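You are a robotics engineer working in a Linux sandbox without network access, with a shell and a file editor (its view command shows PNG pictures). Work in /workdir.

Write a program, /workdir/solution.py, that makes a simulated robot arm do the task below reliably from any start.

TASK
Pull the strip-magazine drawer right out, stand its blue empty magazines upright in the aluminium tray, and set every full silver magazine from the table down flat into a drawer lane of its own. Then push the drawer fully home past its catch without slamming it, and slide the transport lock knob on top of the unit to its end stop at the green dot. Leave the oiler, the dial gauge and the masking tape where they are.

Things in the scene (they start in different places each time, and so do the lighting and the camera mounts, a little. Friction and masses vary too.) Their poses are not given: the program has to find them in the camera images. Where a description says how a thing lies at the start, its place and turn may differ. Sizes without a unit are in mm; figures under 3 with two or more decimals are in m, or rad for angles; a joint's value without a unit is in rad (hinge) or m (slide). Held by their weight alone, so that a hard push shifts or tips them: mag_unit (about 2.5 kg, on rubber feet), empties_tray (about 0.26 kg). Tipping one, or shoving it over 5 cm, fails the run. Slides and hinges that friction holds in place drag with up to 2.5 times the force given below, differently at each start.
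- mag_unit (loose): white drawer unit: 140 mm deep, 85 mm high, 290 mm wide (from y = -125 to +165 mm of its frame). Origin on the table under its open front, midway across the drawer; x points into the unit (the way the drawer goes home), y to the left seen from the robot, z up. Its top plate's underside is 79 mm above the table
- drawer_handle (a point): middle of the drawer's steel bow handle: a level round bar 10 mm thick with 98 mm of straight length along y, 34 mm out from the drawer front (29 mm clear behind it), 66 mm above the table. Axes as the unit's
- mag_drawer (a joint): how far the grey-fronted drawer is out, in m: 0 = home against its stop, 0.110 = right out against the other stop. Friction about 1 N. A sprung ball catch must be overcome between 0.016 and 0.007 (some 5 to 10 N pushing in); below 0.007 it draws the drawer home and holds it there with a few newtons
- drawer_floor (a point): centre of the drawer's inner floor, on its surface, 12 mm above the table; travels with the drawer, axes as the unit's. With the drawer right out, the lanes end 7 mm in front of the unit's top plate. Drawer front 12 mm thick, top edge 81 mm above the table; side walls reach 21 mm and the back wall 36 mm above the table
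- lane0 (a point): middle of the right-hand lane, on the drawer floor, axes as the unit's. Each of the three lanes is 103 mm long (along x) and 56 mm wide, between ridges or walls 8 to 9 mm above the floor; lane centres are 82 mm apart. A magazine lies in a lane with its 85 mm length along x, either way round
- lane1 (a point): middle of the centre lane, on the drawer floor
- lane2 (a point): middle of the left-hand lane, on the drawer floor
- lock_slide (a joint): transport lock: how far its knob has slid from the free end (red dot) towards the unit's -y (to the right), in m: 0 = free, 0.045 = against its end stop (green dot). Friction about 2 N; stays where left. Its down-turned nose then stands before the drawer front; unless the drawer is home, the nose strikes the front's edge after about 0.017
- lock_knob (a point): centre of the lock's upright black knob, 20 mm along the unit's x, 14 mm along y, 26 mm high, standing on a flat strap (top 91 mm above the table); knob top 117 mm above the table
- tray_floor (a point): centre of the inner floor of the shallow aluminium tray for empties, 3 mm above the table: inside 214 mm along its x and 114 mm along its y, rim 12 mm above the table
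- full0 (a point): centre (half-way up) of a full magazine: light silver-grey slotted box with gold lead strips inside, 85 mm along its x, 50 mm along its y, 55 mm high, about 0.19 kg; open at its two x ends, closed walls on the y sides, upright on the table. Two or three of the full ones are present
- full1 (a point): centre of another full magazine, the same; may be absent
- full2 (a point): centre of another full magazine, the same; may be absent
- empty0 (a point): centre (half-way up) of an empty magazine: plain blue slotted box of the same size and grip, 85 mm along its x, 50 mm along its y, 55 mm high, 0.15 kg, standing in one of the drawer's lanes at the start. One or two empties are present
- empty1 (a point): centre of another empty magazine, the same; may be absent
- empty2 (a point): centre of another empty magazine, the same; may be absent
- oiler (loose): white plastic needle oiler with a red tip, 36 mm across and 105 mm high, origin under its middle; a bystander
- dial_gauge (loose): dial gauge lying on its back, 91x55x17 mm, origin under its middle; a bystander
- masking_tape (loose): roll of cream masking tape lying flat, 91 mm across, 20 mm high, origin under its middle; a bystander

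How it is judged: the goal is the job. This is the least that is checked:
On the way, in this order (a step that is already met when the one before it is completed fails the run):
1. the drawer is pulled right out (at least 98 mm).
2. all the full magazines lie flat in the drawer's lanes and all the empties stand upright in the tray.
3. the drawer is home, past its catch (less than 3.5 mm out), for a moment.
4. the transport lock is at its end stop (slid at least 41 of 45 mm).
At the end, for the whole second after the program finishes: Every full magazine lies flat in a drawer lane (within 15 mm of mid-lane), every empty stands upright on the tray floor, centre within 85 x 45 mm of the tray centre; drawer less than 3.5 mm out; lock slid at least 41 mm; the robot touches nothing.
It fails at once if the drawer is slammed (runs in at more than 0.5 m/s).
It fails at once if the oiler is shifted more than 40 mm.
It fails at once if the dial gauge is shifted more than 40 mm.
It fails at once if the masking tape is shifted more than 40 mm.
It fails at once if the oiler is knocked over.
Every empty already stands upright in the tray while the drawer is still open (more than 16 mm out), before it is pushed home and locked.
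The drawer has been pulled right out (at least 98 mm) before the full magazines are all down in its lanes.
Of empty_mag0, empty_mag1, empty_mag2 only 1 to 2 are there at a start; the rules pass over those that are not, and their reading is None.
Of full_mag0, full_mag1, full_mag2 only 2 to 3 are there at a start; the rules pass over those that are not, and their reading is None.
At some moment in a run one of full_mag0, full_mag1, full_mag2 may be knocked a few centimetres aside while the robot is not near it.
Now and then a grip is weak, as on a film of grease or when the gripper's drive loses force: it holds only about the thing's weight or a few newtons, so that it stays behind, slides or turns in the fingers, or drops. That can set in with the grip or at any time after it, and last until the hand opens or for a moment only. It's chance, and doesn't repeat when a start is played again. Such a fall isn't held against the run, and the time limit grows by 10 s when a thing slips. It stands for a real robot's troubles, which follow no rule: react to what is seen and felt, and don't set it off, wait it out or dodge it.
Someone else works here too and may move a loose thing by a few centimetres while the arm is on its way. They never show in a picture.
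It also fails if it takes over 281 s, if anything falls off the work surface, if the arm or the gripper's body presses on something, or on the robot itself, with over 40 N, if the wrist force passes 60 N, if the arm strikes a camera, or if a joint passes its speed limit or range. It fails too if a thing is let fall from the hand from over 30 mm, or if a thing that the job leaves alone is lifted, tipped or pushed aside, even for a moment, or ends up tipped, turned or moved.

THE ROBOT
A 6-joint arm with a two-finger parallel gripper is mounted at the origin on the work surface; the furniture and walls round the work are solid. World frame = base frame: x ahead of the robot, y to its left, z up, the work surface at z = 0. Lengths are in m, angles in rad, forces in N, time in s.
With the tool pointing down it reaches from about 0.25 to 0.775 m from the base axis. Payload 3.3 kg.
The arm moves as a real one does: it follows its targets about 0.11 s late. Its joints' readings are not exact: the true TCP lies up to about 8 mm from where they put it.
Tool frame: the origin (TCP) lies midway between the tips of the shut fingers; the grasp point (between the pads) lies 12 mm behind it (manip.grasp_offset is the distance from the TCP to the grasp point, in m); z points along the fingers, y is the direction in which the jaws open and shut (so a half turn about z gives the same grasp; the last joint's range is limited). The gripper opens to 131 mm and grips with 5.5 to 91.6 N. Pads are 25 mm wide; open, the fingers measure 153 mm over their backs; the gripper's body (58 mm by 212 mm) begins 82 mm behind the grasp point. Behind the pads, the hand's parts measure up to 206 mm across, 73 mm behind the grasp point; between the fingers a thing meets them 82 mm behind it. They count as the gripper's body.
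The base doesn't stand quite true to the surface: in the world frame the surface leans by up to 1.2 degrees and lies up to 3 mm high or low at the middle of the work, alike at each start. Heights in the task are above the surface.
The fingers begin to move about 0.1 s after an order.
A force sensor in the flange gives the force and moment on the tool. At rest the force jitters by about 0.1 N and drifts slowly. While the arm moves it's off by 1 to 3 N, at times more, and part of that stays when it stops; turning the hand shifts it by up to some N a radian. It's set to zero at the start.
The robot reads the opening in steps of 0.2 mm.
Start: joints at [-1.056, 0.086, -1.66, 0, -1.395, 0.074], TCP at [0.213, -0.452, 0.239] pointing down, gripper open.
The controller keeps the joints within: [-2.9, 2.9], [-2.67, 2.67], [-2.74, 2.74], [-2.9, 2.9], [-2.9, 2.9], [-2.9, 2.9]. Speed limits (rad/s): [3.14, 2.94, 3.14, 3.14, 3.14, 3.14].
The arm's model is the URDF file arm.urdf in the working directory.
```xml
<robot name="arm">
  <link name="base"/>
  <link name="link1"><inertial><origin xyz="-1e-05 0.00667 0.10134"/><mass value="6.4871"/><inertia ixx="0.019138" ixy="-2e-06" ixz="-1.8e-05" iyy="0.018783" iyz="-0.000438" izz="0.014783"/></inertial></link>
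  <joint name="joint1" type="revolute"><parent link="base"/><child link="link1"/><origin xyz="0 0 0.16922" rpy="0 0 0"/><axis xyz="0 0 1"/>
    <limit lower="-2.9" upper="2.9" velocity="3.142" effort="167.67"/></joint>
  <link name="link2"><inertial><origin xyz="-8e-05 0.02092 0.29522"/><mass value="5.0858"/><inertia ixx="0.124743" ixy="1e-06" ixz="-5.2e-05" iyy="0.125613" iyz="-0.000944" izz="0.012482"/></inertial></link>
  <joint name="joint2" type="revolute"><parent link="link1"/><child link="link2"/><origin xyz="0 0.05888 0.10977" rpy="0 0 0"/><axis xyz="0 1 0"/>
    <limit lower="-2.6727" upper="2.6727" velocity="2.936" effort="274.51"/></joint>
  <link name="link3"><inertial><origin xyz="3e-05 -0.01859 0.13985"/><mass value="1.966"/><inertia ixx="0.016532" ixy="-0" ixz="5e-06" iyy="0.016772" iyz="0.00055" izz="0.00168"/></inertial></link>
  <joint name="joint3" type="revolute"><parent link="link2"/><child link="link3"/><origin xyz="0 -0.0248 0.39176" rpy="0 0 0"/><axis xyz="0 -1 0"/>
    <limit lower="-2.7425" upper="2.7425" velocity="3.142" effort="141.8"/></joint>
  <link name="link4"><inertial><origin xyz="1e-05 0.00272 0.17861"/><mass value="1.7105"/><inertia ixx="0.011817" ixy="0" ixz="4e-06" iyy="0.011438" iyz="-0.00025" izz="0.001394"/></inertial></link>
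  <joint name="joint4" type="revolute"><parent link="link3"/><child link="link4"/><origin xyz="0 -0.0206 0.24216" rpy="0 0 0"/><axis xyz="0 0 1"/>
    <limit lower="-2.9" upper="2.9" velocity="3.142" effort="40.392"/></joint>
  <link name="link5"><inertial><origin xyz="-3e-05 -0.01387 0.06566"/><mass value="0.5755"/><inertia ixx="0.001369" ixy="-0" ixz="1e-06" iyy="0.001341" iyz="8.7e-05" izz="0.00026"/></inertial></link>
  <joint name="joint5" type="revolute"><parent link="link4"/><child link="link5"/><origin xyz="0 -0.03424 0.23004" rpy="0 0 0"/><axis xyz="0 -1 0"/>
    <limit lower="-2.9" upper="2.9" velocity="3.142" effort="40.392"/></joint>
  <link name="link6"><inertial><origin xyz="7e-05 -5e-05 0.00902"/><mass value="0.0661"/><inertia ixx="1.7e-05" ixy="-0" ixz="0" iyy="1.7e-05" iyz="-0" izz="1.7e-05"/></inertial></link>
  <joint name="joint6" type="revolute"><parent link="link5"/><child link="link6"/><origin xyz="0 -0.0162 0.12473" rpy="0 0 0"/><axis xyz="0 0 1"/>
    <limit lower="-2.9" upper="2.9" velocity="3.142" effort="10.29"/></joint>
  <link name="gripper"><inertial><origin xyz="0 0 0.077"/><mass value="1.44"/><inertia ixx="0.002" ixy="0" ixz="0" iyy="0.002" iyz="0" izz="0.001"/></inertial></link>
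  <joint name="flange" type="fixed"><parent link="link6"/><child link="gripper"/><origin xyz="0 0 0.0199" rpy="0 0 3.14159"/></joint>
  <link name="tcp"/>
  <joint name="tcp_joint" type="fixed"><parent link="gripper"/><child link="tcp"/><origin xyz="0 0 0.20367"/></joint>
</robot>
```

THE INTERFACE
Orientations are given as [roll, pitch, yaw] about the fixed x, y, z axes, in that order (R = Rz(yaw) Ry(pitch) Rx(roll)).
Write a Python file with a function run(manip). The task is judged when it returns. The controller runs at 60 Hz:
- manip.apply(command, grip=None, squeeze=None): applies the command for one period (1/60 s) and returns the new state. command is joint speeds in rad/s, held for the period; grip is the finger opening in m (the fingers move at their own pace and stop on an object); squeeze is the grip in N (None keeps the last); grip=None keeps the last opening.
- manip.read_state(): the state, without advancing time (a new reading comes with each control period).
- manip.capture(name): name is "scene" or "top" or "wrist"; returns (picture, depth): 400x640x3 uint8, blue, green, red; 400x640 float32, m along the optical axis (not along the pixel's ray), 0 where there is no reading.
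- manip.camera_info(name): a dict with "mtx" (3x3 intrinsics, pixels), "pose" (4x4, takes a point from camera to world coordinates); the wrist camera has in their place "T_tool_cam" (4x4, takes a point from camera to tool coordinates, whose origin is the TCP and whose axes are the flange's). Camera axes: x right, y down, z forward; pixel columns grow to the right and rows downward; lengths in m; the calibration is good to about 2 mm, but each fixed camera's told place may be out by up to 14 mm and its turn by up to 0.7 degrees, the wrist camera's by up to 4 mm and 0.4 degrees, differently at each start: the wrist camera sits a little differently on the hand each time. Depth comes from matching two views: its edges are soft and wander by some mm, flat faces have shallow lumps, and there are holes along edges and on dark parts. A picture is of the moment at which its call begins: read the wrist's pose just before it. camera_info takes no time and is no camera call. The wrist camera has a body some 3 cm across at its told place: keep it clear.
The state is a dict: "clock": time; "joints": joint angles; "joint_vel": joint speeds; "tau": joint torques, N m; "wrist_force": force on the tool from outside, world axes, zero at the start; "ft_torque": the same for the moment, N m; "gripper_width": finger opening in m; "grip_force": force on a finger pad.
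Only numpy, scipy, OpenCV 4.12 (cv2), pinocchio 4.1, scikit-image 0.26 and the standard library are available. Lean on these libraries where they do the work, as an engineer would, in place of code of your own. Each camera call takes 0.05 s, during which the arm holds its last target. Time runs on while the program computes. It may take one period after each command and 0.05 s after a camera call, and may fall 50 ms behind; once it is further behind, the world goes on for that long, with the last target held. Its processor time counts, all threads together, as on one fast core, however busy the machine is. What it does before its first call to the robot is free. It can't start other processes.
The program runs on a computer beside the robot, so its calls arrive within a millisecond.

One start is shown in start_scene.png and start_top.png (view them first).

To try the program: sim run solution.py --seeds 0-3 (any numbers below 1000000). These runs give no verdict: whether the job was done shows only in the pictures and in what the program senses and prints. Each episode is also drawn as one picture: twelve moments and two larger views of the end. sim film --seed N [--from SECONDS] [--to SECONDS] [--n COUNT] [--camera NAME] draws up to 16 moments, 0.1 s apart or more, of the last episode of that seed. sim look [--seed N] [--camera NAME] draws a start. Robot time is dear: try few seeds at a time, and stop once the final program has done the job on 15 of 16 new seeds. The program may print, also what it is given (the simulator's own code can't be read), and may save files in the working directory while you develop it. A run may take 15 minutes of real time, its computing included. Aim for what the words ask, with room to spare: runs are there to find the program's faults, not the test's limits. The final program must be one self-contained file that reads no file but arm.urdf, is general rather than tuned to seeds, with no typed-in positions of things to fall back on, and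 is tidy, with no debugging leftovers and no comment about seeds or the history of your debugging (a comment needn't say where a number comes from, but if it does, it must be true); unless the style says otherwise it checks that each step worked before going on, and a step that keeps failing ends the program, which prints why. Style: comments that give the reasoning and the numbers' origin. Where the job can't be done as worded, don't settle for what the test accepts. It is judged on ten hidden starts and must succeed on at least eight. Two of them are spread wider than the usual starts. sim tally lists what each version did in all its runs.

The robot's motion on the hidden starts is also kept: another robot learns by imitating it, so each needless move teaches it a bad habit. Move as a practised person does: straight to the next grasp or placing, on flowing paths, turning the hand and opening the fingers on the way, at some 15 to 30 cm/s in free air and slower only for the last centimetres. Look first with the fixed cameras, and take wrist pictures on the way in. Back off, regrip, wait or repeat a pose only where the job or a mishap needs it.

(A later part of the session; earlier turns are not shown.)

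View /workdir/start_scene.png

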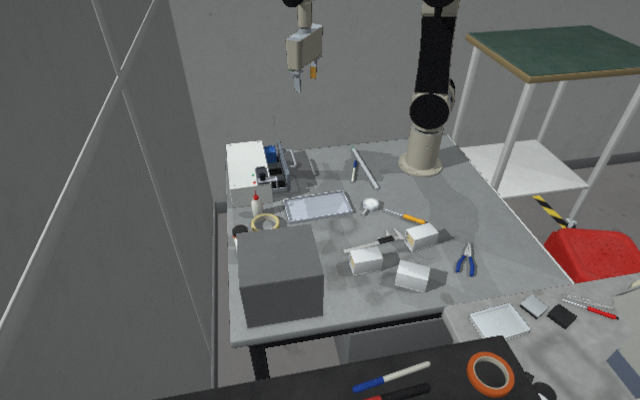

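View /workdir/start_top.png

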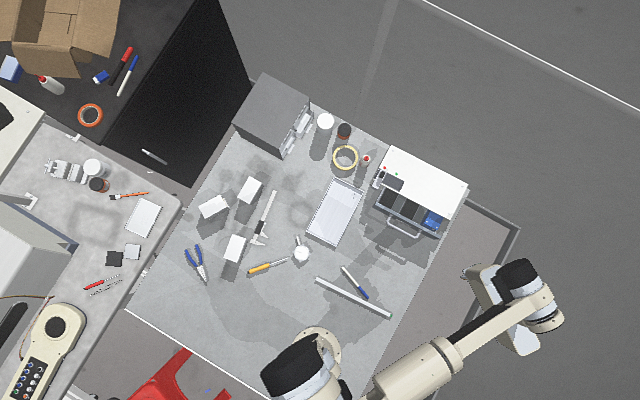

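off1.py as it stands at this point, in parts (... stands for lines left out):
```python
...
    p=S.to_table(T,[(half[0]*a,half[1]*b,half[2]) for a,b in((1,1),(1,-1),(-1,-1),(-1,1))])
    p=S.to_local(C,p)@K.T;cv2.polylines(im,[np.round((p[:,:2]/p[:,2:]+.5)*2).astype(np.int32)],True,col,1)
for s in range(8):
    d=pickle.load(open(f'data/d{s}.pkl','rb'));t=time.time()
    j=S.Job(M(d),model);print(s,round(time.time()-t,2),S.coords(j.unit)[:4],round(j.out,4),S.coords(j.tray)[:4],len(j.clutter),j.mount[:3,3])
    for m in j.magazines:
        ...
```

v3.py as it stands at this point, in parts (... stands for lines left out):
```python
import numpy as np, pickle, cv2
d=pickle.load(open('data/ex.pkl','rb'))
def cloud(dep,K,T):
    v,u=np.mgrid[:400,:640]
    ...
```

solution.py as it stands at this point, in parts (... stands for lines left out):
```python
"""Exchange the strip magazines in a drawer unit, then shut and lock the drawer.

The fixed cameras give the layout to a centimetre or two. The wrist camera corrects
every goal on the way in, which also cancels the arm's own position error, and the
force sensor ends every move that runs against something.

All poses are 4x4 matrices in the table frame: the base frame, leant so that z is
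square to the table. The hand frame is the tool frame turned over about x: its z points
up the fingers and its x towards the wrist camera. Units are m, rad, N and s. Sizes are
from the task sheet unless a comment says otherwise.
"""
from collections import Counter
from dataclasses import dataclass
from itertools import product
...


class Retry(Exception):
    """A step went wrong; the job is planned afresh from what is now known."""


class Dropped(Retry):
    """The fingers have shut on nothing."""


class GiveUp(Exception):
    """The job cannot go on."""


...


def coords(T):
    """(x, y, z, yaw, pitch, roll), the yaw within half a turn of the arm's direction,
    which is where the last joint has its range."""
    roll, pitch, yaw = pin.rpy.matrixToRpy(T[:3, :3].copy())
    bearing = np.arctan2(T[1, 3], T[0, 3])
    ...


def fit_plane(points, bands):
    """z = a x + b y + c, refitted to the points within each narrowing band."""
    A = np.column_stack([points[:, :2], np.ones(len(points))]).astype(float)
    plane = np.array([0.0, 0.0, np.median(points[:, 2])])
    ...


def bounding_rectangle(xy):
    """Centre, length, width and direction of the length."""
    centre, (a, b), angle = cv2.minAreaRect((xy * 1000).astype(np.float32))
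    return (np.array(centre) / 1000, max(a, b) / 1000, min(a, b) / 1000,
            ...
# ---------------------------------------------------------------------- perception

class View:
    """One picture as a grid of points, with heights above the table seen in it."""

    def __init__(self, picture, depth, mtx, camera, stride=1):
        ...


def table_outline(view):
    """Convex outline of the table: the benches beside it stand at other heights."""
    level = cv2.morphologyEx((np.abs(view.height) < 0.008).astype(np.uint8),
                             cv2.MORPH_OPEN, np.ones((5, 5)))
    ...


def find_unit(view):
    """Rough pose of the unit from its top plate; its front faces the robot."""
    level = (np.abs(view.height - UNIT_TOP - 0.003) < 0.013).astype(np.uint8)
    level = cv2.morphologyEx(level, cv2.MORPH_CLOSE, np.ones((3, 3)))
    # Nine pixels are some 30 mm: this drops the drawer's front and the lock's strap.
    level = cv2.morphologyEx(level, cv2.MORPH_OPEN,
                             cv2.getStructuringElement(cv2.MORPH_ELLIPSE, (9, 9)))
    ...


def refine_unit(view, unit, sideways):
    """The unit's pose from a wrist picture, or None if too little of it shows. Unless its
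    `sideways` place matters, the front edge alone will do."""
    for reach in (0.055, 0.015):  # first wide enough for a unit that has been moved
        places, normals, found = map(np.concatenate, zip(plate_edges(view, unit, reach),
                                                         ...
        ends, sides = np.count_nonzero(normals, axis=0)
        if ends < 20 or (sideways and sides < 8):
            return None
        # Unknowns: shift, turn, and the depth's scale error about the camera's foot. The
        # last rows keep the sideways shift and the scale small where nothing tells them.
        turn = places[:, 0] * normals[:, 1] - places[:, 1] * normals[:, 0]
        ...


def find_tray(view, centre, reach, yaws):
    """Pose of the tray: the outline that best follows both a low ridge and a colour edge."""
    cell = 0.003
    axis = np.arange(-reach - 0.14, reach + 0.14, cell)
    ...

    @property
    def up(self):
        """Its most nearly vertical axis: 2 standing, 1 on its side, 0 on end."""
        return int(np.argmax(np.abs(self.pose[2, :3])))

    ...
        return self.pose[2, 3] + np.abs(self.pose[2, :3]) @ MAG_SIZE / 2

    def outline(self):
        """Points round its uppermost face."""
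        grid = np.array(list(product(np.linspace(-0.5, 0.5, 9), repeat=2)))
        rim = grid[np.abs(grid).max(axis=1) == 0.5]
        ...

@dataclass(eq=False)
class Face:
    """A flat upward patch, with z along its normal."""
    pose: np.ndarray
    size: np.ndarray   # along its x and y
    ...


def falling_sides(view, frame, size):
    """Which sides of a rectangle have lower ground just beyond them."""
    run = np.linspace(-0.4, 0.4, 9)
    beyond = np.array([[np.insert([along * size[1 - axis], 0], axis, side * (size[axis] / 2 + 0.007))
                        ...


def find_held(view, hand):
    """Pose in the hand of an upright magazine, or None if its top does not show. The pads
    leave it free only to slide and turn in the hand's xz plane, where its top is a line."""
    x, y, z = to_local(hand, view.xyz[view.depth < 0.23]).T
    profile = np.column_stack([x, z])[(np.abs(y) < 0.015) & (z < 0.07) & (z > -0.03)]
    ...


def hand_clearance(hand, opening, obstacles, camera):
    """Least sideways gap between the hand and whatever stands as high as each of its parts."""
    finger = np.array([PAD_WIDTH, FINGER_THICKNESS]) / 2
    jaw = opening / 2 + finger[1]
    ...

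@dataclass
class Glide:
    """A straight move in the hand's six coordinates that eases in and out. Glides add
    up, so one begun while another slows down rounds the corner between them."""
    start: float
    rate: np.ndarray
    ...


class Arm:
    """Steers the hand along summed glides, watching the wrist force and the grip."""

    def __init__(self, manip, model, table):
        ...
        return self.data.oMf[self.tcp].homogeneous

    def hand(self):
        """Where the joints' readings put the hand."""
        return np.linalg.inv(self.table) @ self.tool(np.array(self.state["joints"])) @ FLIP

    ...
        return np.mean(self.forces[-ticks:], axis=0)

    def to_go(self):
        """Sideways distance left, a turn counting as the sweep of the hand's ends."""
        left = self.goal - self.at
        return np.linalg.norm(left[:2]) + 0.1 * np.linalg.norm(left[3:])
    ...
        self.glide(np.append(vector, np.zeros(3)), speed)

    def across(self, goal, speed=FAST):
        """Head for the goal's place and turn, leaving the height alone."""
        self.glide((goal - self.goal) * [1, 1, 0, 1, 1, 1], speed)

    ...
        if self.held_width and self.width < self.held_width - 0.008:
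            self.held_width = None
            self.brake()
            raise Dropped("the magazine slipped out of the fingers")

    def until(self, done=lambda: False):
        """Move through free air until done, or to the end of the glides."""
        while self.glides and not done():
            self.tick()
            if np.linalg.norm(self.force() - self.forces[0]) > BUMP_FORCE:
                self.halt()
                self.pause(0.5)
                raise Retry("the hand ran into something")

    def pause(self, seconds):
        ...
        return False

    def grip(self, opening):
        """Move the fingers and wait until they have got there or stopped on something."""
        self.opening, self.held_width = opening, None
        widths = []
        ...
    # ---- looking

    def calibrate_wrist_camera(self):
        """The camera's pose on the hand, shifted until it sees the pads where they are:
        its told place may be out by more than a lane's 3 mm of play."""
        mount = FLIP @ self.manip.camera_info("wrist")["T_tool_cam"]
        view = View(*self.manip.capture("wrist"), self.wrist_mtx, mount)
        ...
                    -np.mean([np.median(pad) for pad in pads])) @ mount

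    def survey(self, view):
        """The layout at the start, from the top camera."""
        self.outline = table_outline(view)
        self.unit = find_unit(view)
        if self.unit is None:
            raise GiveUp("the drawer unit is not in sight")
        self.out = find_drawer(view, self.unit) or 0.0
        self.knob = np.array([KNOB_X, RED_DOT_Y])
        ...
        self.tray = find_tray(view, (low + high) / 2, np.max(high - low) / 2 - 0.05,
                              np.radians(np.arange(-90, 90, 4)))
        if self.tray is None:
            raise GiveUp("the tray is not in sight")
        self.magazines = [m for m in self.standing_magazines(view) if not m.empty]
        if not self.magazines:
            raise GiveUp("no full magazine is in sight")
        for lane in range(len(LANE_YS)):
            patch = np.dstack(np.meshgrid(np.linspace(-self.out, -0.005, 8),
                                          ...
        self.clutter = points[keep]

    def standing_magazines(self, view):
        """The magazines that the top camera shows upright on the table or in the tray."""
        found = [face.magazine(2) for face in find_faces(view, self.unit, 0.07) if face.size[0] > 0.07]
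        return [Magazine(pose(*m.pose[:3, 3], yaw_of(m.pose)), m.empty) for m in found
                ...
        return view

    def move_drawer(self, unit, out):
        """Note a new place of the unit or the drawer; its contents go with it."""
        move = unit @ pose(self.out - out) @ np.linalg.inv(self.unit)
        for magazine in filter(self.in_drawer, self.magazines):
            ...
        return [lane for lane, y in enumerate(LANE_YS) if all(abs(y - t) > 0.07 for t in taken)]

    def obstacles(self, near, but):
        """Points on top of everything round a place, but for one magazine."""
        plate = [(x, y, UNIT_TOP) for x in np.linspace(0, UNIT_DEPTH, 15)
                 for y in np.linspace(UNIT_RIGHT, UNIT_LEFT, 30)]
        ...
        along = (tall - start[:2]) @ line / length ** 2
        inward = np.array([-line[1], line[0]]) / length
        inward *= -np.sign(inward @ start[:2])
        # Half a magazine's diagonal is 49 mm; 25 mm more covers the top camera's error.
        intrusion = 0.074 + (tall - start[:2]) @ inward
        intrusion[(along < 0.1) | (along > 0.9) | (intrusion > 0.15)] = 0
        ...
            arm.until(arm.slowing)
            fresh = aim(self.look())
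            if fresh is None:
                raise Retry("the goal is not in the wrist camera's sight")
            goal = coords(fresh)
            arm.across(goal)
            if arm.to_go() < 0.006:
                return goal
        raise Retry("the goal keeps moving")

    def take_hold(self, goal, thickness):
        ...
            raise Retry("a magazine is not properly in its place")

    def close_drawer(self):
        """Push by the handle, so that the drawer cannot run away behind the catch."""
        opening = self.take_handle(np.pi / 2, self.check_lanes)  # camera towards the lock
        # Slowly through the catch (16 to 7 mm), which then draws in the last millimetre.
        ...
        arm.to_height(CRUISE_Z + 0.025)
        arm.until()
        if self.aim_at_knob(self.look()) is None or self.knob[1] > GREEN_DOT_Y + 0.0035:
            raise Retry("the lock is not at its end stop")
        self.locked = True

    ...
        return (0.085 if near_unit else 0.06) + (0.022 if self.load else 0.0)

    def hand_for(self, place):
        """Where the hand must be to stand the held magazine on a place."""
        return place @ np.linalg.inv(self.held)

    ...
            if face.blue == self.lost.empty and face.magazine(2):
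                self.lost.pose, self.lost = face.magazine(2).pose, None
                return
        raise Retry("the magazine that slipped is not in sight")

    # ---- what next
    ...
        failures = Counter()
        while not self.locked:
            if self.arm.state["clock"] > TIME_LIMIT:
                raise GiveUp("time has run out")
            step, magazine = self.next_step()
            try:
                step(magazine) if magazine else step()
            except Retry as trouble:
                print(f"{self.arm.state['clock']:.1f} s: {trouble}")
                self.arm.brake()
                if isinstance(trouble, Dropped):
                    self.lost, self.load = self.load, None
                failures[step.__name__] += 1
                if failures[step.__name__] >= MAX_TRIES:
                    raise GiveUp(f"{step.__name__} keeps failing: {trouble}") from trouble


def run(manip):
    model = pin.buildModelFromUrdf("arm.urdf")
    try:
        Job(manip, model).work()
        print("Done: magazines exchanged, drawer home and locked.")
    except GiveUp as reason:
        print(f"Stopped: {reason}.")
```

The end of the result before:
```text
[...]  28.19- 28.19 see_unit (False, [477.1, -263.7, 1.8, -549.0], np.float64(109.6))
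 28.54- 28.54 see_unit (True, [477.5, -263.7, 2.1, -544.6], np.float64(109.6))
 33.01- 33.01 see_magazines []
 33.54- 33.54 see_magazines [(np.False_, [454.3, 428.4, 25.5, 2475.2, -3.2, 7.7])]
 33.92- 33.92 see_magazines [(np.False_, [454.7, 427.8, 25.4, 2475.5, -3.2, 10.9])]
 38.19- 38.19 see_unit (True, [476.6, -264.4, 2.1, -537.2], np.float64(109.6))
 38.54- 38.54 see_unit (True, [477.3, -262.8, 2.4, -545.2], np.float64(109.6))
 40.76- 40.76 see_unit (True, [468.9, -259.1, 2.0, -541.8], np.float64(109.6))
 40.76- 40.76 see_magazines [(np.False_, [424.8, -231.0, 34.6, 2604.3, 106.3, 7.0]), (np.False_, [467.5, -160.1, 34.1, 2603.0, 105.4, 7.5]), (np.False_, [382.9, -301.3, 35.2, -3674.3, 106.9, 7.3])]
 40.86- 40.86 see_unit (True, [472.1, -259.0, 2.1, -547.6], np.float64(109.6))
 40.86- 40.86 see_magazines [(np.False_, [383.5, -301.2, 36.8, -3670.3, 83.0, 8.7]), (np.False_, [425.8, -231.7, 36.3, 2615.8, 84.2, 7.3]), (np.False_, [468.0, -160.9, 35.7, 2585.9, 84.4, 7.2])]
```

```bash
cd /workdir; cat > solution.py <<'E'
"""Exchange the strip magazines in a drawer unit, then shut and lock the drawer.

The fixed cameras give the layout to a centimetre or two. The wrist camera corrects
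every goal on the way in, which also cancels the arm's own position error, and the
force sensor ends every move that runs against something. Each step is chosen from
what is known at the time, so a mishap only leads to another choice.

All poses are 4x4 matrices in the table frame: the base frame, leant so that z is
square to the table. The hand frame is the tool frame turned over about x: its z points
up the fingers and its x towards the wrist camera. Units are m, rad, N and s. Sizes are
from the task sheet unless a comment says otherwise.
"""
from collections import Counter
from dataclasses import dataclass
from itertools import product

import cv2
import numpy as np
import pinocchio as pin
from scipy.cluster.vq import kmeans2
from scipy.optimize import least_squares
from scipy.spatial import cKDTree
from scipy.spatial.transform import Rotation

cv2.setNumThreads(1)

# Drawer unit, in its own frame.
UNIT_DEPTH, UNIT_RIGHT, UNIT_LEFT, UNIT_TOP = 0.140, -0.125, 0.165, 0.085
DRAWER_TRAVEL, DRAWER_FLOOR, FRONT_TOP, FRONT_THICKNESS = 0.110, 0.012, 0.081, 0.012
BAR_X, BAR_Z, BAR_THICKNESS = -FRONT_THICKNESS - 0.034, 0.066, 0.010  # drawer home
LANE_LENGTH, LANE_YS = 0.103, (-0.082, 0.0, 0.082)
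STRAP_TOP, KNOB_TOP, KNOB_LENGTH = 0.091, 0.117, 0.020
# Measured in wrist pictures: the knob's track, and the 10 mm dots that mark its ends.
KNOB_X, DOT_X, RED_DOT_Y, GREEN_DOT_Y, DOT_AREA = 0.026, 0.056, 0.148, 0.103, 78e-6
OPEN_ENOUGH = 0.102  # a magazine passes the top plate with 8 mm to spare at either end
HOME_ENOUGH = 0.005  # the catch lets the drawer rest only at 0 or beyond 7 mm

TRAY_SIZE, TRAY_FLOOR, TRAY_RIM = np.array([0.214, 0.114]), 0.003, 0.012
TRAY_SLOT = 0.051    # two empties end to end: 17 mm between them, 13 mm to the rim
MAG_SIZE = np.array([0.085, 0.050, 0.055])

# Hand. Heights are above the finger tips.
PAD_WIDTH, FINGER_THICKNESS = 0.025, 0.011
BODY_HALF = np.array([0.029, 0.106])
CARRIER_Z, BODY_Z, FLANGE_Z, WRIST_Z = 0.085, 0.094, 0.204, 0.348  # the last two: arm.urdf
GRIP_DEPTH = 0.005   # tips this far below a magazine's centre: 22 mm above its base,
                     # over the ridges, the tray's rim and the tools on the table
SQUEEZE = 20.0       # ten times a magazine's weight

# Motion.
DT = 1 / 60
RAMP = 0.35          # time taken to speed up or slow down
FAST, LIFT, NEAR, SLOW, CREEP = 0.28, 0.20, 0.12, 0.04, 0.012
TURN_RATE = 1.4
CRUISE_Z = 0.14      # tips pass 23 mm over the knob, a held magazine 26 mm over the strap
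BUMP_FORCE = 12.0    # far above the 1 to 3 N by which the sensor errs in motion
PUSH_LIMIT = 20.0    # catch and friction take up to 13 N; the unit weighs 25 N
TIME_LIMIT = 260.0   # no step is begun that might overrun the 281 s
MAX_TRIES = 6

FLIP = np.diag([1.0, -1.0, -1.0, 1.0])  # tool frame <-> hand frame
UP = np.array([0.0, 0.0, 1.0])


class Retry(Exception):
    """A step went wrong; the job is planned afresh from what is now known."""


class Dropped(Retry):
    """The fingers have shut on nothing."""


class GiveUp(Exception):
    """The job cannot go on."""


# ------------------------------------------------------------------------ geometry

def pose(x=0.0, y=0.0, z=0.0, yaw=0.0, pitch=0.0, roll=0.0):
    T = np.eye(4)
    T[:3, :3] = pin.rpy.rpyToMatrix(float(roll), float(pitch), float(yaw))
    T[:3, 3] = x, y, z
    return T


def wrap(angle):
    return (angle + np.pi) % (2 * np.pi) - np.pi


def yaw_of(T):
    return np.arctan2(T[1, 0], T[0, 0])


def bearing_of(T):
    return np.arctan2(T[1, 3], T[0, 3])


def coords(T):
    """(x, y, z, yaw, pitch, roll), the yaw within half a turn of the arm's direction,
    which is where the last joint has its range."""
    roll, pitch, yaw = pin.rpy.matrixToRpy(T[:3, :3].copy())
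    return np.array([*T[:3, 3], bearing_of(T) + wrap(yaw - bearing_of(T)), pitch, roll])


def levelled(T):
    return pose(*T[:3, 3], yaw_of(T))


def to_table(T, points):
    return np.asarray(points) @ T[:3, :3].T + T[:3, 3]


def to_local(T, points):
    return (np.asarray(points) - T[:3, 3]) @ T[:3, :3]


def distance(A, B):
    return np.linalg.norm(A[:2, 3] - B[:2, 3])


def grid(xs, ys):
    return np.dstack(np.meshgrid(xs, ys))


def fit_plane(points, bands):
    """z = a x + b y + c, refitted to the points within each narrowing band."""
    A = np.column_stack([points[:, :2], np.ones(len(points))]).astype(float)
    plane = np.array([0.0, 0.0, np.median(points[:, 2])])
    for band in bands:
        near = np.abs(points[:, 2] - A @ plane) < band
        plane = np.linalg.lstsq(A[near], points[near, 2], rcond=None)[0]
    return plane


def plane_frame(plane, xy=(0.0, 0.0)):
    """A frame in the plane above xy, leant by the shortest rotation."""
    T = pose(*xy, plane @ [*xy, 1.0])
    T[:3, :3] = Rotation.align_vectors([[-plane[0], -plane[1], 1.0]], [UP])[0].as_matrix()
    return T


def largest_blob(mask):
    count, labels, stats, _ = cv2.connectedComponentsWithStats(mask.astype(np.uint8))
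    return labels == 1 + np.argmax(stats[1:, cv2.CC_STAT_AREA]) if count > 1 else mask


def bounding_rectangle(xy):
    """Centre, length, width and direction of the length."""
    centre, (a, b), angle = cv2.minAreaRect((xy * 1000).astype(np.float32))
    return (np.array(centre) / 1000, max(a, b) / 1000, min(a, b) / 1000,
            np.radians(angle) + (np.pi / 2 if b > a else 0.0))


def rectangle_gap(xy, centre, half):
    """Distance of points from an unturned rectangle, negative inside it."""
    d = np.abs(xy - centre) - half
    return np.linalg.norm(np.maximum(d, 0), axis=-1) + np.minimum(d.max(axis=-1), 0)


def inside(outline, xy):
    """How far a place lies inside a polygon."""
    return cv2.pointPolygonTest(outline, (float(xy[0]), float(xy[1])), True)


# ---------------------------------------------------------------------- perception

class View:
    """One picture as a grid of points, with heights above the table seen in it."""

    def __init__(self, picture, depth, mtx, camera, stride=1):
        self.picture, self.mtx, self.camera, self.stride = picture, mtx, camera, stride
        self.colour = picture[::stride, ::stride]
        depth = cv2.medianBlur(depth, 3)[::stride, ::stride]  # fills one-pixel holes
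        self.depth = np.where(depth > 0, depth, np.float32(np.nan))
        rows, columns = (np.arange(0, n, stride, dtype=np.float32) for n in picture.shape[:2])
        rays = cv2.merge([self.depth * np.float32((columns - mtx[0, 2]) / mtx[0, 0]),
                          self.depth * np.float32((rows - mtx[1, 2]) / mtx[1, 1])[:, None],
                          self.depth])
        self.xyz = cv2.transform(rays, camera[:3])
        # The table is the commonest height within the cameras' error of zero.
        sample = self.xyz[::4, ::4].reshape(-1, 3)
        sample = sample[np.abs(sample[:, 2]) < 0.035]
        self.plane = np.zeros(3)
        if len(sample) > 100:
            self.plane = fit_plane(sample, (0.010, 0.006, 0.004, 0.003))
        self.ground = plane_frame(self.plane)
        self.height = self.local(self.ground)[..., 2]

    def local(self, frame):
        return cv2.transform(self.xyz, np.linalg.inv(frame)[:3])

    def hide(self, mask):
        self.xyz[mask], self.height[mask] = np.nan, np.nan

    def on_ground(self, xy, yaw):
        return pose(*xy, self.plane @ [*xy, 1.0], yaw)

    def points(self, frame, xs, ys, zs):
        """The points within a box, in the box's frame."""
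        local = self.local(frame)
        low, high = zip(xs, ys, zs)
        return local[(cv2.inRange(local, low, high) > 0) & np.isfinite(self.height)]

    def sample(self, frame, xy, level):
        """Height in a frame, and colour, along the rays through a grid of places in it."""
        places = np.dstack([xy, np.full(xy.shape[:2], level)]).astype(np.float32)
        pixels = cv2.transform(places, self.mtx @ (np.linalg.inv(self.camera) @ frame)[:3])
        pixels = pixels[..., :2] / pixels[..., 2:]
        xyz = cv2.remap(self.xyz, pixels / self.stride, None, cv2.INTER_NEAREST,
                        borderValue=(np.nan,) * 3)
        colour = cv2.remap(self.picture, pixels, None, cv2.INTER_LINEAR)
        return cv2.transform(xyz, np.linalg.inv(frame)[2:3]), colour.astype(np.float32)


def is_blue(colours):
    blue, _, red = np.moveaxis(colours.astype(np.float32), -1, 0)
    return blue > 1.5 * red + 8


def log_brightness(colours):
    """On this scale an edge is as strong in shadow as in light."""
    return np.log(colours.sum(axis=-1) + 30)


def table_outline(view):
    """Convex outline of the table: the benches beside it stand at other heights."""
    level = cv2.morphologyEx((np.abs(view.height) < 0.008).astype(np.uint8),
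                             cv2.MORPH_OPEN, np.ones((5, 5)))
    return cv2.convexHull(view.xyz[largest_blob(level)][:, :2].copy())


def find_unit(view):
    """Rough pose of the unit from its top plate; its front faces the robot."""
    level = (np.abs(view.height - UNIT_TOP - 0.003) < 0.013).astype(np.uint8)
    level = cv2.morphologyEx(level, cv2.MORPH_CLOSE, np.ones((3, 3)))
    # Nine pixels are some 30 mm: this drops the drawer's front and the lock's strap.
    level = cv2.morphologyEx(level, cv2.MORPH_OPEN,
                             cv2.getStructuringElement(cv2.MORPH_ELLIPSE, (9, 9)))
    count, labels = cv2.connectedComponents(level)
    for label in range(1, count):
        xy = view.xyz[(labels == label) & np.isfinite(view.height)][:, :2]
        centre, length, width, angle = bounding_rectangle(xy)
        if abs(length - (UNIT_LEFT - UNIT_RIGHT)) < 0.03 and abs(width - UNIT_DEPTH) < 0.04:
            yaw = angle + np.pi / 2
            if centre @ [np.cos(yaw), np.sin(yaw)] < 0:
                yaw += np.pi
            return (view.on_ground(centre, yaw)
                    @ pose(width / 2 - UNIT_DEPTH, -(UNIT_LEFT + UNIT_RIGHT) / 2))
    return None


def plate_edges(view, unit, reach, with_front):
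    """Rows of (x, y, outward normal, how far out the edge really lies) round the top
    plate. Depth says which step is the plate's; the sharper colour edge says just where."""
    across = np.arange(UNIT_RIGHT + 0.012, 0.115, 0.005)  # stops short of the strap
    along = np.arange(0.012, UNIT_DEPTH - 0.01, 0.003)
    edges = np.array([(0.0, y, -1, 0) for y in across if with_front]
                     + [(UNIT_DEPTH, y, 1, 0) for y in across]
                     + [(x, UNIT_RIGHT, 0, -1) for x in along]
                     + [(x, UNIT_LEFT, 0, 1) for x in along if x > 0.05])  # behind the lock
    offsets, span = np.arange(-reach, reach, 0.0005), 12  # 6 mm each side must agree
    lines = edges[:, None, :2] + offsets[:, None] * edges[:, None, 2:]
    height, colour = view.sample(unit, lines, UNIT_TOP)
    on, below = np.abs(height - UNIT_TOP - 0.001) < 0.005, height < UNIT_TOP - 0.004
    fall = np.argmax(np.cumsum(on.astype(int) - below, axis=1), axis=1)
    row = np.arange(len(edges))[:, None]
    window = np.clip(fall[:, None] + np.arange(-span, span + 1), 1, len(offsets) - 2)
    seen = ((on[row, window[:, :span]].mean(axis=1) > 0.7)
            & (below[row, window[:, span:]].mean(axis=1) > 0.5)
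            & (fall > span) & (fall < len(offsets) - span))
    # Soft depth falls early, so the colour edge is sought 1.5 mm in to 4 mm out.
    window, brightness = window[:, span - 3:span + 9], log_brightness(colour)
    contrast = np.abs(brightness[row, window + 1] - brightness[row, window - 1])
    weight = np.maximum(contrast - 0.6 * contrast.max(axis=1, keepdims=True), 0) + 1e-9
    found = (offsets[window] * weight).sum(axis=1) / weight.sum(axis=1)
    return np.column_stack([edges, found])[seen]


def plate_dots(view, unit):
    """The lock's two dots, as rows like those of plate_edges, eight each way per dot:
    from over the left lane they are all that tells the unit's sideways place."""
    cell = 0.001
    places = grid(np.arange(0.005, 0.105, cell), np.arange(0.05, 0.2, cell))
    height, colour = view.sample(unit, places, UNIT_TOP)
    on, green, red = np.abs(height - UNIT_TOP) < 0.006, colour[..., 1], colour[..., 2]
    rows = []
    for y, dot in ((RED_DOT_Y, red > 1.7 * green + 5), (GREEN_DOT_Y, green > 1.5 * red + 3)):
        dot = largest_blob(dot & on)
        if 0.8 < dot.sum() * cell ** 2 / DOT_AREA < 1.3:  # whole, neither cut off nor hidden
            dx, dy = places[dot].mean(axis=0) - [DOT_X, y]
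            rows += 8 * [(DOT_X, y, 1, 0, dx), (DOT_X, y, 0, 1, dy)]
    return np.reshape(rows, (-1, 5))


def refine_unit(view, unit, out, sideways):
    """The unit's pose from a wrist picture, or None if too little of it shows. Unless its
    `sideways` place matters, the front edge alone will do."""
    unit = levelled(unit)
    plate = view.points(unit, (0.005, 0.13), (-0.11, 0.14), (UNIT_TOP - 0.011, UNIT_TOP + 0.028))
    if len(plate) < 200:
        return None
    plate = plate[::max(1, len(plate) // 1500)]
    # Under a heavy drawer the unit can rock 6 degrees onto the drawer's front. Less than
    # 2 degrees is the camera's own error.
    slope = fit_plane(plate, (0.008, 0.004, 0.002))[0]
    unit = unit @ pose(pitch=-np.arctan(slope) if slope > 0.035 else 0.0)
    unit = unit @ pose(z=np.median(to_local(np.linalg.inv(levelled(unit)) @ unit, plate)[:, 2])
                       - UNIT_TOP)
    for reach in (0.055, 0.015):  # first wide enough for a unit that has been moved
        # The shut drawer's front is nearly flush with the plate and hides its edge.
        rows = np.vstack([plate_edges(view, unit, reach, out > 0.025), plate_dots(view, unit)])
        places, normals, found = rows[:, :2], rows[:, 2:4], rows[:, 4]
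        ends, sides = np.count_nonzero(normals, axis=0)
        if ends < 16 or (sideways and sides < 8):
            return None
        # Unknowns: shift, turn, and the depth's scale error about the camera's foot. The
        # last rows keep the sideways shift and the scale small where nothing tells them.
        turn = places[:, 0] * normals[:, 1] - places[:, 1] * normals[:, 0]
        spread = ((places - to_local(unit, view.camera[:3, 3])[:2]) * normals).sum(axis=1)
        A = np.vstack([np.column_stack([normals, turn, spread]), np.diag([0, 0.1, 0, 0.3])])
        b = np.append(found, np.zeros(4))
        x, y, yaw, _ = least_squares(lambda u: A @ u - b, np.linalg.lstsq(A, b, rcond=None)[0],
                                     lambda u: A, loss="soft_l1", f_scale=0.0005,
                                     max_nfev=12).x
        unit = unit @ pose(x, y, 0, yaw)
    return unit


def find_front(view, unit):
    """How far the drawer is out, to about 4 mm, from the top of its front; or None."""
    x = view.points(unit, (-0.15, -0.004), (-0.11, 0.11), (FRONT_TOP - 0.007, FRONT_TOP + 0.004))[:, 0]
    if len(x) < 80:
        return None
    # The outer edge, as the inner one merges with the plate when the drawer is home. Seen
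    # from behind only the inner face may show.
    outer, inner = np.percentile(x[np.abs(x - np.median(x)) < 0.014], [5, 85])
    return -inner if inner < -0.03 else -outer - FRONT_THICKNESS + 0.001


def find_bar(view, unit, out):
    """How far the drawer is out, to a millimetre, from the handle's bar; or None."""
    x = view.points(unit, (BAR_X - out - 0.02, BAR_X - out + 0.02), (-0.04, 0.04),
                    (BAR_Z - 0.002, BAR_Z + 0.009))[:, 0]
    return BAR_X - np.median(x) if len(x) > 40 else None


def find_knob(view, unit):
    """The knob's place in the unit's frame, from its top; or None."""
    xy = view.points(unit, (KNOB_X - 0.018, KNOB_X + 0.018), (GREEN_DOT_Y - 0.015, RED_DOT_Y + 0.015),
                     (KNOB_TOP - 0.008, KNOB_TOP + 0.005))[:, :2]
    return np.percentile(xy, [8, 92], axis=0).mean(axis=0) if len(xy) > 25 else None


def find_tray(view, centre, reach, yaws):
    """Pose of the tray: the outline that best follows both a low ridge and a colour edge."""
    cell = 0.003
    axis = np.arange(-reach - 0.14, reach + 0.14, cell)
    height, colour = view.sample(view.ground, grid(axis, axis) + centre, TRAY_RIM - 0.003)
    # Anything taller than the rim, or off the table, is no evidence either way.
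    usable = cv2.erode((np.abs(height - 0.004) < 0.014).astype(np.uint8), np.ones((3, 3)))
    height = np.where(usable, height, np.float32(0.002))
    ridge = cv2.GaussianBlur(height, (0, 0), 0.8) - cv2.GaussianBlur(height, (0, 0), 4)
    edge = cv2.morphologyEx(log_brightness(colour), cv2.MORPH_GRADIENT, np.ones((3, 3)))
    edge = np.minimum(edge / 0.12, 1)
    evidence = usable * (np.clip(ridge / 0.002, -1, 1.5)
                         + 0.7 * (edge - cv2.GaussianBlur(edge, (0, 0), 4)))
    # Turned to a yaw, the sum round the outline is the difference of two box sums.
    inner = tuple(2 * (TRAY_SIZE / 2 / cell).astype(int) + [1, -1])
    outer = (inner[0] + 4, inner[1] + 4)
    within_reach = (np.linalg.norm(grid(axis, axis), axis=2) < reach).astype(np.uint8)
    # The mean evidence is about 0.9 on a whole tray and 0.5 on one that the hand half hides.
    best_score, best = 0.25 * (np.prod(outer) - np.prod(inner)), None
    for yaw in yaws:
        turn = cv2.getRotationMatrix2D(((len(axis) - 1) / 2,) * 2, np.degrees(yaw), 1)
        turned = cv2.warpAffine(evidence.astype(np.float32), turn, evidence.shape)
        match = (cv2.boxFilter(turned, -1, outer, normalize=False)
                 - cv2.boxFilter(turned, -1, inner, normalize=False))
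        _, score, _, place = cv2.minMaxLoc(match, within_reach)
        if score > best_score:
            offset = axis[0] + cell * (cv2.invertAffineTransform(turn) @ [*place, 1])
            best_score, best = score, view.on_ground(centre + offset, yaw)
    return best


@dataclass(eq=False)
class Magazine:
    pose: np.ndarray  # of its centre
    empty: bool
    placed: bool = False

    @property
    def up(self):
        """Its most nearly vertical axis: 2 standing, 1 on its side, 0 on end."""
        return int(np.argmax(np.abs(self.pose[2, :3])))

    def outline(self):
        """Points round its uppermost face."""
        face = grid(*2 * [np.linspace(-0.5, 0.5, 9)])
        rim = face[np.abs(face).max(axis=2) == 0.5]
        side = 0.5 * np.sign(self.pose[2, self.up])
        return to_table(self.pose, np.insert(rim, self.up, side, axis=1) * MAG_SIZE)


@dataclass(eq=False)
class Face:
    """A flat upward patch, with z along its normal."""
    pose: np.ndarray
    size: np.ndarray   # along its x and y
    falls: np.ndarray  # [axis, low or high side]: a real edge, not one that a finger hides
    blue: bool

    def magazine_pose(self, up, partly=False):
        """Pose of a magazine with this face on top and its axis `up` along the normal, or
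        None if the size is wrong. If it may be `partly` hidden, the real edges place it."""
        full, whole = np.sort(np.delete(MAG_SIZE, up))[::-1], self.falls.all(axis=1)
        fits = []
        for yaw, size in ((0.0, full), (np.pi / 2, full[::-1])):
            missing = size - self.size
            may_miss = np.where(partly & (self.falls.sum(axis=1) == 1), 0.5 * size, 0.012)
            if np.all((missing > -0.010) & (missing < may_miss)) and np.min(missing) < 0.012:
                shift = (self.falls[:, 0].astype(int) - self.falls[:, 1]) * missing / 2
                fits.append((np.abs(missing) @ np.where(whole, 1, 0.2), pose(*shift, 0, yaw)))
        if not fits:
            return None
        turn = (pose(pitch=-np.pi / 2), pose(roll=np.pi / 2), pose())[up]
        return self.pose @ min(fits, key=lambda fit: fit[0])[1] @ pose(z=-MAG_SIZE[up] / 2) @ turn


def falling_sides(view, frame, size):
    """Which sides of a rectangle have lower ground just beyond them."""
    beyond = np.array([[np.insert([along * size[1 - axis]], axis, side * (size[axis] / 2 + 0.007))
                        for along in np.linspace(-0.4, 0.4, 9)]
                       for axis in (0, 1) for side in (-1, 1)])
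    return ((view.sample(frame, beyond, 0.0)[0] < -0.004).mean(axis=1) > 0.3).reshape(2, 2)


def find_faces(view, unit):
    """Flat upward patches of about a magazine's size, other than parts of the unit's top."""
    smooth = cv2.GaussianBlur(view.xyz, (5, 5), 1.2)
    x, y, z = cv2.split(np.cross(cv2.Sobel(smooth, -1, 1, 0), cv2.Sobel(smooth, -1, 0, 1)))
    flat = (z * z > 0.8 * (x * x + y * y)) & (view.height > 0.025) & (view.height < 0.16)
    flat = cv2.morphologyEx(flat.astype(np.uint8), cv2.MORPH_OPEN, np.ones((3, 3)))
    count, labels, stats, _ = cv2.connectedComponentsWithStats(flat, connectivity=4)
    faces, top_area = [], MAG_SIZE[0] * MAG_SIZE[1]
    for label in range(1, count):
        left, top, columns, rows, pixels = stats[label]
        if pixels < 60:
            continue
        crop = np.s_[max(top - 4, 0):top + rows + 4, max(left - 4, 0):left + columns + 4]
        core, xyz = labels[crop] == label, view.xyz[crop]
        pixel = np.median(view.depth[crop][core]) * view.stride / view.mtx[0, 0]
        if pixels * pixel ** 2 > 3.5 * top_area:
            continue
        # The slope test wears the edges away: grow the patch back within its own plane.
        frame = plane_frame(fit_plane(xyz[core], (1.0, 0.005)), xyz[core].mean(axis=0)[:2])
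        local = to_local(frame, xyz)
        patch = (cv2.dilate(core.astype(np.uint8), np.ones((7, 7))) > 0) & (
            np.abs(local[..., 2]) < 2.2 * pixel)
        if patch.sum() < 60:
            continue
        xy, blue = local[patch][:, :2], is_blue(view.colour[crop][patch])
        # Magazines that touch make one patch, which is cut up by its area.
        centre, length, _, angle = bounding_rectangle(xy)
        parts = round(len(xy) * pixel ** 2 / (0.95 * top_area)) if length > 0.095 else 1
        part_of = np.zeros(len(xy), int)
        if parts > 1:
            starts = centre + np.outer(np.linspace(-0.3, 0.3, parts) * length,
                                       [np.cos(angle), np.sin(angle)])
            part_of = kmeans2(xy, starts, minit="matrix")[1]
        for part in np.unique(part_of):
            mine = part_of == part
            centre, length, width, angle = bounding_rectangle(xy[mine])
            T, size = frame @ pose(*centre, 0, angle), np.array([length, width])
            x, y, z = to_local(unit, T[:3, 3])
            if not (0 < x < UNIT_DEPTH and UNIT_RIGHT < y < UNIT_LEFT and z < 0.1):
                faces.append(Face(T, size, falling_sides(view, T, size), blue[mine].mean() > 0.5))
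    return faces


def find_held(view, hand):
    """Pose in the hand of an upright magazine, or None if its top does not show. The pads
    leave it free only to slide and turn in the hand's xz plane, where its top is a line."""
    profile = view.points(hand, (-0.03, 0.09), (-0.015, 0.015), (-0.03, 0.07))[:, ::2]
    top = profile[profile[:, 0] < 0.015]
    for _ in range(2):
        if len(top) < 100:
            return None
        dx, dz, *start = cv2.fitLine(top.copy(), cv2.DIST_HUBER, 0.001, 1e-4, 1e-3).ravel()
        along = np.sign(dx) * np.array([dx, dz])
        top = profile[np.abs((profile - start) @ [-along[1], along[0]]) < 0.002]
    if len(top) < 200:
        return None
    # Soft depth wears about 1 mm off the front edge.
    front = start + along * (np.percentile((top - start) @ along, 99.5) + 0.001)
    return (pose(front[0], 0, front[1], pitch=-np.arctan2(along[1], along[0]))
            @ pose(-MAG_SIZE[0] / 2, 0, -MAG_SIZE[2] / 2))


# -------------------------------------------------------------------------- motion

def within_reach(hand):
    """Whether the wrist stays in the arm's ring, and the last joint off its limits."""
    wrist = np.linalg.norm(to_table(hand, [0, 0, WRIST_Z])[:2])
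    turn = abs(wrap(yaw_of(hand) - bearing_of(hand)))
    return 0.25 < wrist < 0.775 and turn < (2.7 if hand[2, 2] > 0.85 else 2.2)


def hand_clearance(hand, opening, obstacles, camera):
    """Least sideways gap between the hand and whatever stands as high as each of its parts."""
    finger = np.array([PAD_WIDTH, FINGER_THICKNESS]) / 2
    jaw = opening / 2 + finger[1]
    parts = [((0, side * jaw, z), finger) for side in (-1, 1) for z in (0.0, 0.03, 0.06)]
    parts += [((0, 0, CARRIER_Z), np.array([BODY_HALF[0], opening / 2 + 0.038]))]
    parts += [((0, 0, z), BODY_HALF) for z in np.linspace(BODY_Z, FLANGE_Z, 4)]
    parts += [(camera - 0.02 * UP, np.array([0.02, 0.02]))]
    level = pose(*hand[:2, 3], 0, yaw_of(hand))
    points, tilted = to_local(level, obstacles), np.linalg.inv(level) @ hand
    least = 0.05
    for place, half in parts:
        centre = to_table(tilted, place)
        high = points[points[:, 2] > centre[2] - np.abs(tilted[2, :2]) @ half - 0.004]
        if len(high):
            least = min(least, rectangle_gap(high[:, :2], centre[:2], half).min())
    return least


@dataclass
class Glide:
    """A straight move in the hand's six coordinates that eases in and out. Glides add
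    up, so one begun while another slows down rounds the corner between them."""
    start: float
    rate: np.ndarray
    drive: float  # time after which it slows down
    ramp: float

    def travelled(self, now):
        def eased(t):
            u = min(max(t / self.ramp, 0.0), 1.0)
            return self.ramp * (u ** 3 - u ** 4 / 2) + max(t - self.ramp, 0.0)
        return self.rate * (eased(now - self.start) - eased(now - self.start - self.drive))


class Arm:
    """Steers the hand along summed glides, watching the wrist force and the grip."""

    def __init__(self, manip, model, table):
        self.manip, self.model, self.table = manip, model, table
        self.data, self.tcp = model.createData(), model.getFrameId("tcp")
        self.state = manip.read_state()
        self.target = np.array(self.state["joints"])
        self.base, self.glides, self.now = coords(self.hand()), [], 0.0
        self.opening = self.width
        self.held_width = None
        self.forces = [np.zeros(3)]  # of the last half second
        self.hurry = 0

    def tool(self, joints):
        pin.framesForwardKinematics(self.model, self.data, joints)
        return self.data.oMf[self.tcp].homogeneous

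    def hand(self):
        """Where the joints' readings put the hand."""
        return np.linalg.inv(self.table) @ self.tool(np.array(self.state["joints"])) @ FLIP

    @property
    def at(self):
        return self.base + sum(g.travelled(self.now) for g in self.glides)

    @property
    def goal(self):
        return self.base + sum(g.rate * g.drive for g in self.glides)

    @property
    def width(self):
        return self.state["gripper_width"]

    def force(self, ticks=2):
        return np.mean(self.forces[-ticks:], axis=0)

    def force_step(self):
        """Change of force within some 0.3 s: free of the sensor's slowly changing error."""
        return self.force() - np.mean(self.forces[-24:][:12], axis=0)

    def to_go(self):
        """Sideways distance left, a turn counting as the sweep of the hand's ends."""
        left = self.goal - self.at
        return np.linalg.norm(left[:2]) + 0.1 * np.linalg.norm(left[3:])

    def slowing(self):
        return all(self.now >= g.start + g.drive - DT / 2 for g in self.glides)

    def glide(self, delta, speed):
        full = max(np.linalg.norm(delta[:3]) / speed, np.linalg.norm(delta[3:]) / TURN_RATE)
        if full > 1e-4:
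            ramp = min(RAMP, max(np.sqrt(full * RAMP), 0.15))  # short moves ramp for less
            drive = max(full, ramp)
            self.glides.append(Glide(self.now, np.asarray(delta) / drive, drive, ramp))

    def shift(self, vector, speed):
        self.glide(np.append(vector, np.zeros(3)), speed)

    def across(self, goal):
        """Head for the goal's place and turn, leaving the height alone."""
        self.glide((goal - self.goal) * [1, 1, 0, 1, 1, 1], FAST)

    def to_height(self, z, speed=LIFT):
        self.shift((z - self.goal[2]) * UP, speed)

    def brake(self):
        for g in self.glides:
            g.drive = min(g.drive, self.now - g.start)

    def halt(self, back):
        """Stop just short of where the hand really is: its target runs 0.11 s ahead."""
        self.base, self.glides = coords(self.hand()), []
        self.base[:3] += back

    def tick(self):
        self.now += DT * (1.5 if self.hurry else 1.0)
        self.hurry = max(self.hurry - 1, 0)
        for g in [g for g in self.glides if self.now >= g.start + g.drive + g.ramp]:
            self.base = self.base + g.rate * g.drive
        self.glides = [g for g in self.glides if self.now < g.start + g.drive + g.ramp]
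        wanted, joints = self.table @ pose(*self.at) @ FLIP, self.target.copy()
        for _ in range(2):
            T = self.tool(joints)
            error = np.append(wanted[:3, 3] - T[:3, 3], pin.log3(wanted[:3, :3] @ T[:3, :3].T))
            J = pin.computeFrameJacobian(self.model, self.data, joints, self.tcp,
                                         pin.LOCAL_WORLD_ALIGNED)
            joints += J.T @ np.linalg.solve(J @ J.T + 1e-5 * np.eye(6), error)
        joints = np.clip(joints, self.model.lowerPositionLimit + 0.02,
                         self.model.upperPositionLimit - 0.02)
        speeds = (joints - self.target) / DT
        speeds /= max(1.0, np.max(np.abs(speeds) / (0.8 * self.model.velocityLimit)))
        self.state = self.manip.apply(speeds, grip=self.opening, squeeze=SQUEEZE)
        self.target += speeds * DT
        self.forces = self.forces[-29:] + [np.array(self.state["wrist_force"])]
        if self.held_width and self.width < self.held_width - 0.008:
            self.opening, self.held_width = self.held_width + 0.02, None
            raise Dropped("the magazine slipped out of the fingers")

    def until(self, done=lambda: False):
        """Move through free air until done, or to the end of the glides."""
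        while self.glides and not done():
            self.tick()
            bump = self.force_step()
            if np.linalg.norm(bump) > BUMP_FORCE:
                self.halt(0.004 * bump / np.linalg.norm(bump))
                self.pause(0.6)
                raise Retry("the hand ran into something")

    def pause(self, seconds):
        for _ in range(round(seconds / DT)):
            self.tick()

    def feel(self, direction, legs, guided=False):
        """Go along a direction in legs of (length, speed, force), and stop, returning True,
        if the resistance rises by the leg's force. A hand `guided` by a slide gives way
        sideways, 0.3 mm/s per newton: slowly enough for the arm's lag and stiffness."""
        zero = self.force(8)
        for index, (length, speed, rise) in enumerate(legs):
            self.shift(direction * max(length, 0.0), speed)
            lag = 7 if index == len(legs) - 1 else None  # periods for the hand to catch up
            while lag or (lag is None and not self.slowing()):
                self.tick()
                if lag and not self.glides:
                    lag -= 1
                load = self.force() - zero
                if -self.force_step() @ direction > rise or -load @ direction > PUSH_LIMIT:
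                    self.halt(-0.0005 * direction)
                    return True
                if guided:
                    self.base[:3] += 0.0003 * DT * (load - (load @ direction) * direction)
        return False

    def grip(self, opening):
        """Move the fingers and wait until they have got there or stopped on something."""
        self.opening, self.held_width = opening, None
        widths = []
        while len(widths) < 90:
            self.tick()
            widths.append(self.width)
            if abs(self.width - opening) < 0.003:
                break
            if len(widths) > 14 and np.ptp(widths[-4:]) < 0.0003:
                break
        self.forces = self.forces[-2:]  # what came before the fingers moved is no baseline
        return self.width

    def capture(self, name):
        """The hand's pose and a picture. The target stands still for the three periods
        that this takes, so a moving hand makes up half before and half after."""
        if self.glides:
            self.hurry = 3
            self.pause(3 * DT)
            self.hurry = 3
        self.state = self.manip.read_state()
        return self.hand(), self.manip.capture(name)


# -------------------------------------------------------------------- what is where

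class Scene:
    """What is known of the things on the table, and its upkeep from pictures."""

    def __init__(self, view):
        """The layout at the start, from the top camera."""
        self.outline = table_outline(view)
        self.unit = find_unit(view)
        if self.unit is None:
            raise GiveUp("the drawer unit is not in sight")
        self.out = find_front(view, self.unit) or 0.0
        self.knob = np.array([KNOB_X, RED_DOT_Y])
        low, high = self.outline[:, 0].min(axis=0), self.outline[:, 0].max(axis=0)
        self.tray = find_tray(view, (low + high) / 2, np.max(high - low) / 2 - 0.05,
                              yaw_of(self.unit) + np.radians(np.arange(-90, 90, 4)))
        if self.tray is None:
            raise GiveUp("the tray is not in sight")
        self.magazines = [m for m in self.standing_magazines(view) if not m.empty]
        if not self.magazines:
            raise GiveUp("no full magazine is in sight")
        for lane in range(len(LANE_YS)):
            if is_blue(self.sample_lane(view, lane)[1]).mean() > 0.4:
                self.magazines.append(Magazine(self.lane_pose(lane), True))
        # All else that stands up from the table, less the robot and the soft flanks of
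        # edges. Smoothed, the depth is good to about 4 mm.
        steady = cv2.morphologyEx(view.height, cv2.MORPH_GRADIENT, np.ones((3, 3))) < 0.03
        points = view.xyz[steady & (cv2.blur(view.height, (3, 3)) > 0.006) & (view.height < 0.3)]
        points = points[rectangle_gap(points[:, :2], (low + high) / 2, (high - low) / 2) < 0][::2]
        keep = np.abs(np.linalg.norm(points[:, :2], axis=1) - 0.55) < 0.35
        keep &= rectangle_gap(to_local(self.unit, points)[:, :2], [0, 0.02], [0.16, 0.16]) > 0
        for m in self.magazines:
            keep &= rectangle_gap(to_local(m.pose, points)[:, :2], 0, MAG_SIZE[:2] / 2) > 0.015
        self.clutter = points[keep]

    def standing_magazines(self, view):
        """The magazines that the top camera shows upright on the table or in the tray."""
        found = [(face.magazine_pose(2), face.blue) for face in find_faces(view, self.unit)]
        found = [Magazine(levelled(T), blue) for T, blue in found if T is not None]
        return [m for m in found if abs(m.pose[2, 3] - MAG_SIZE[2] / 2 - 0.002) < 0.008
                and not self.in_drawer(m) and inside(self.outline, m.pose[:2, 3]) > -0.01]

    def lane_pose(self, lane):
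        return self.unit @ pose(LANE_LENGTH / 2 - self.out, LANE_YS[lane],
                                DRAWER_FLOOR + MAG_SIZE[2] / 2)

    def sample_lane(self, view, lane):
        """Height and colour where the top of a magazine in the lane would be in the open."""
        patch = grid(np.linspace(0.022 - self.out, min(0.08 - self.out, -0.008), 8),
                     LANE_YS[lane] + np.linspace(-0.016, 0.016, 8))
        return view.sample(self.unit, patch, DRAWER_FLOOR + MAG_SIZE[2])

    def in_drawer(self, magazine):
        x, y, z = to_local(self.lane_pose(1), magazine.pose[:3, 3])
        return abs(x) < 0.05 and abs(y) < 0.12 and z < 0.07

    def lane_of(self, magazine):
        return int(np.argmin(np.abs(to_local(self.unit, magazine.pose[:3, 3])[1] - LANE_YS)))

    def free_lanes(self, magazine):
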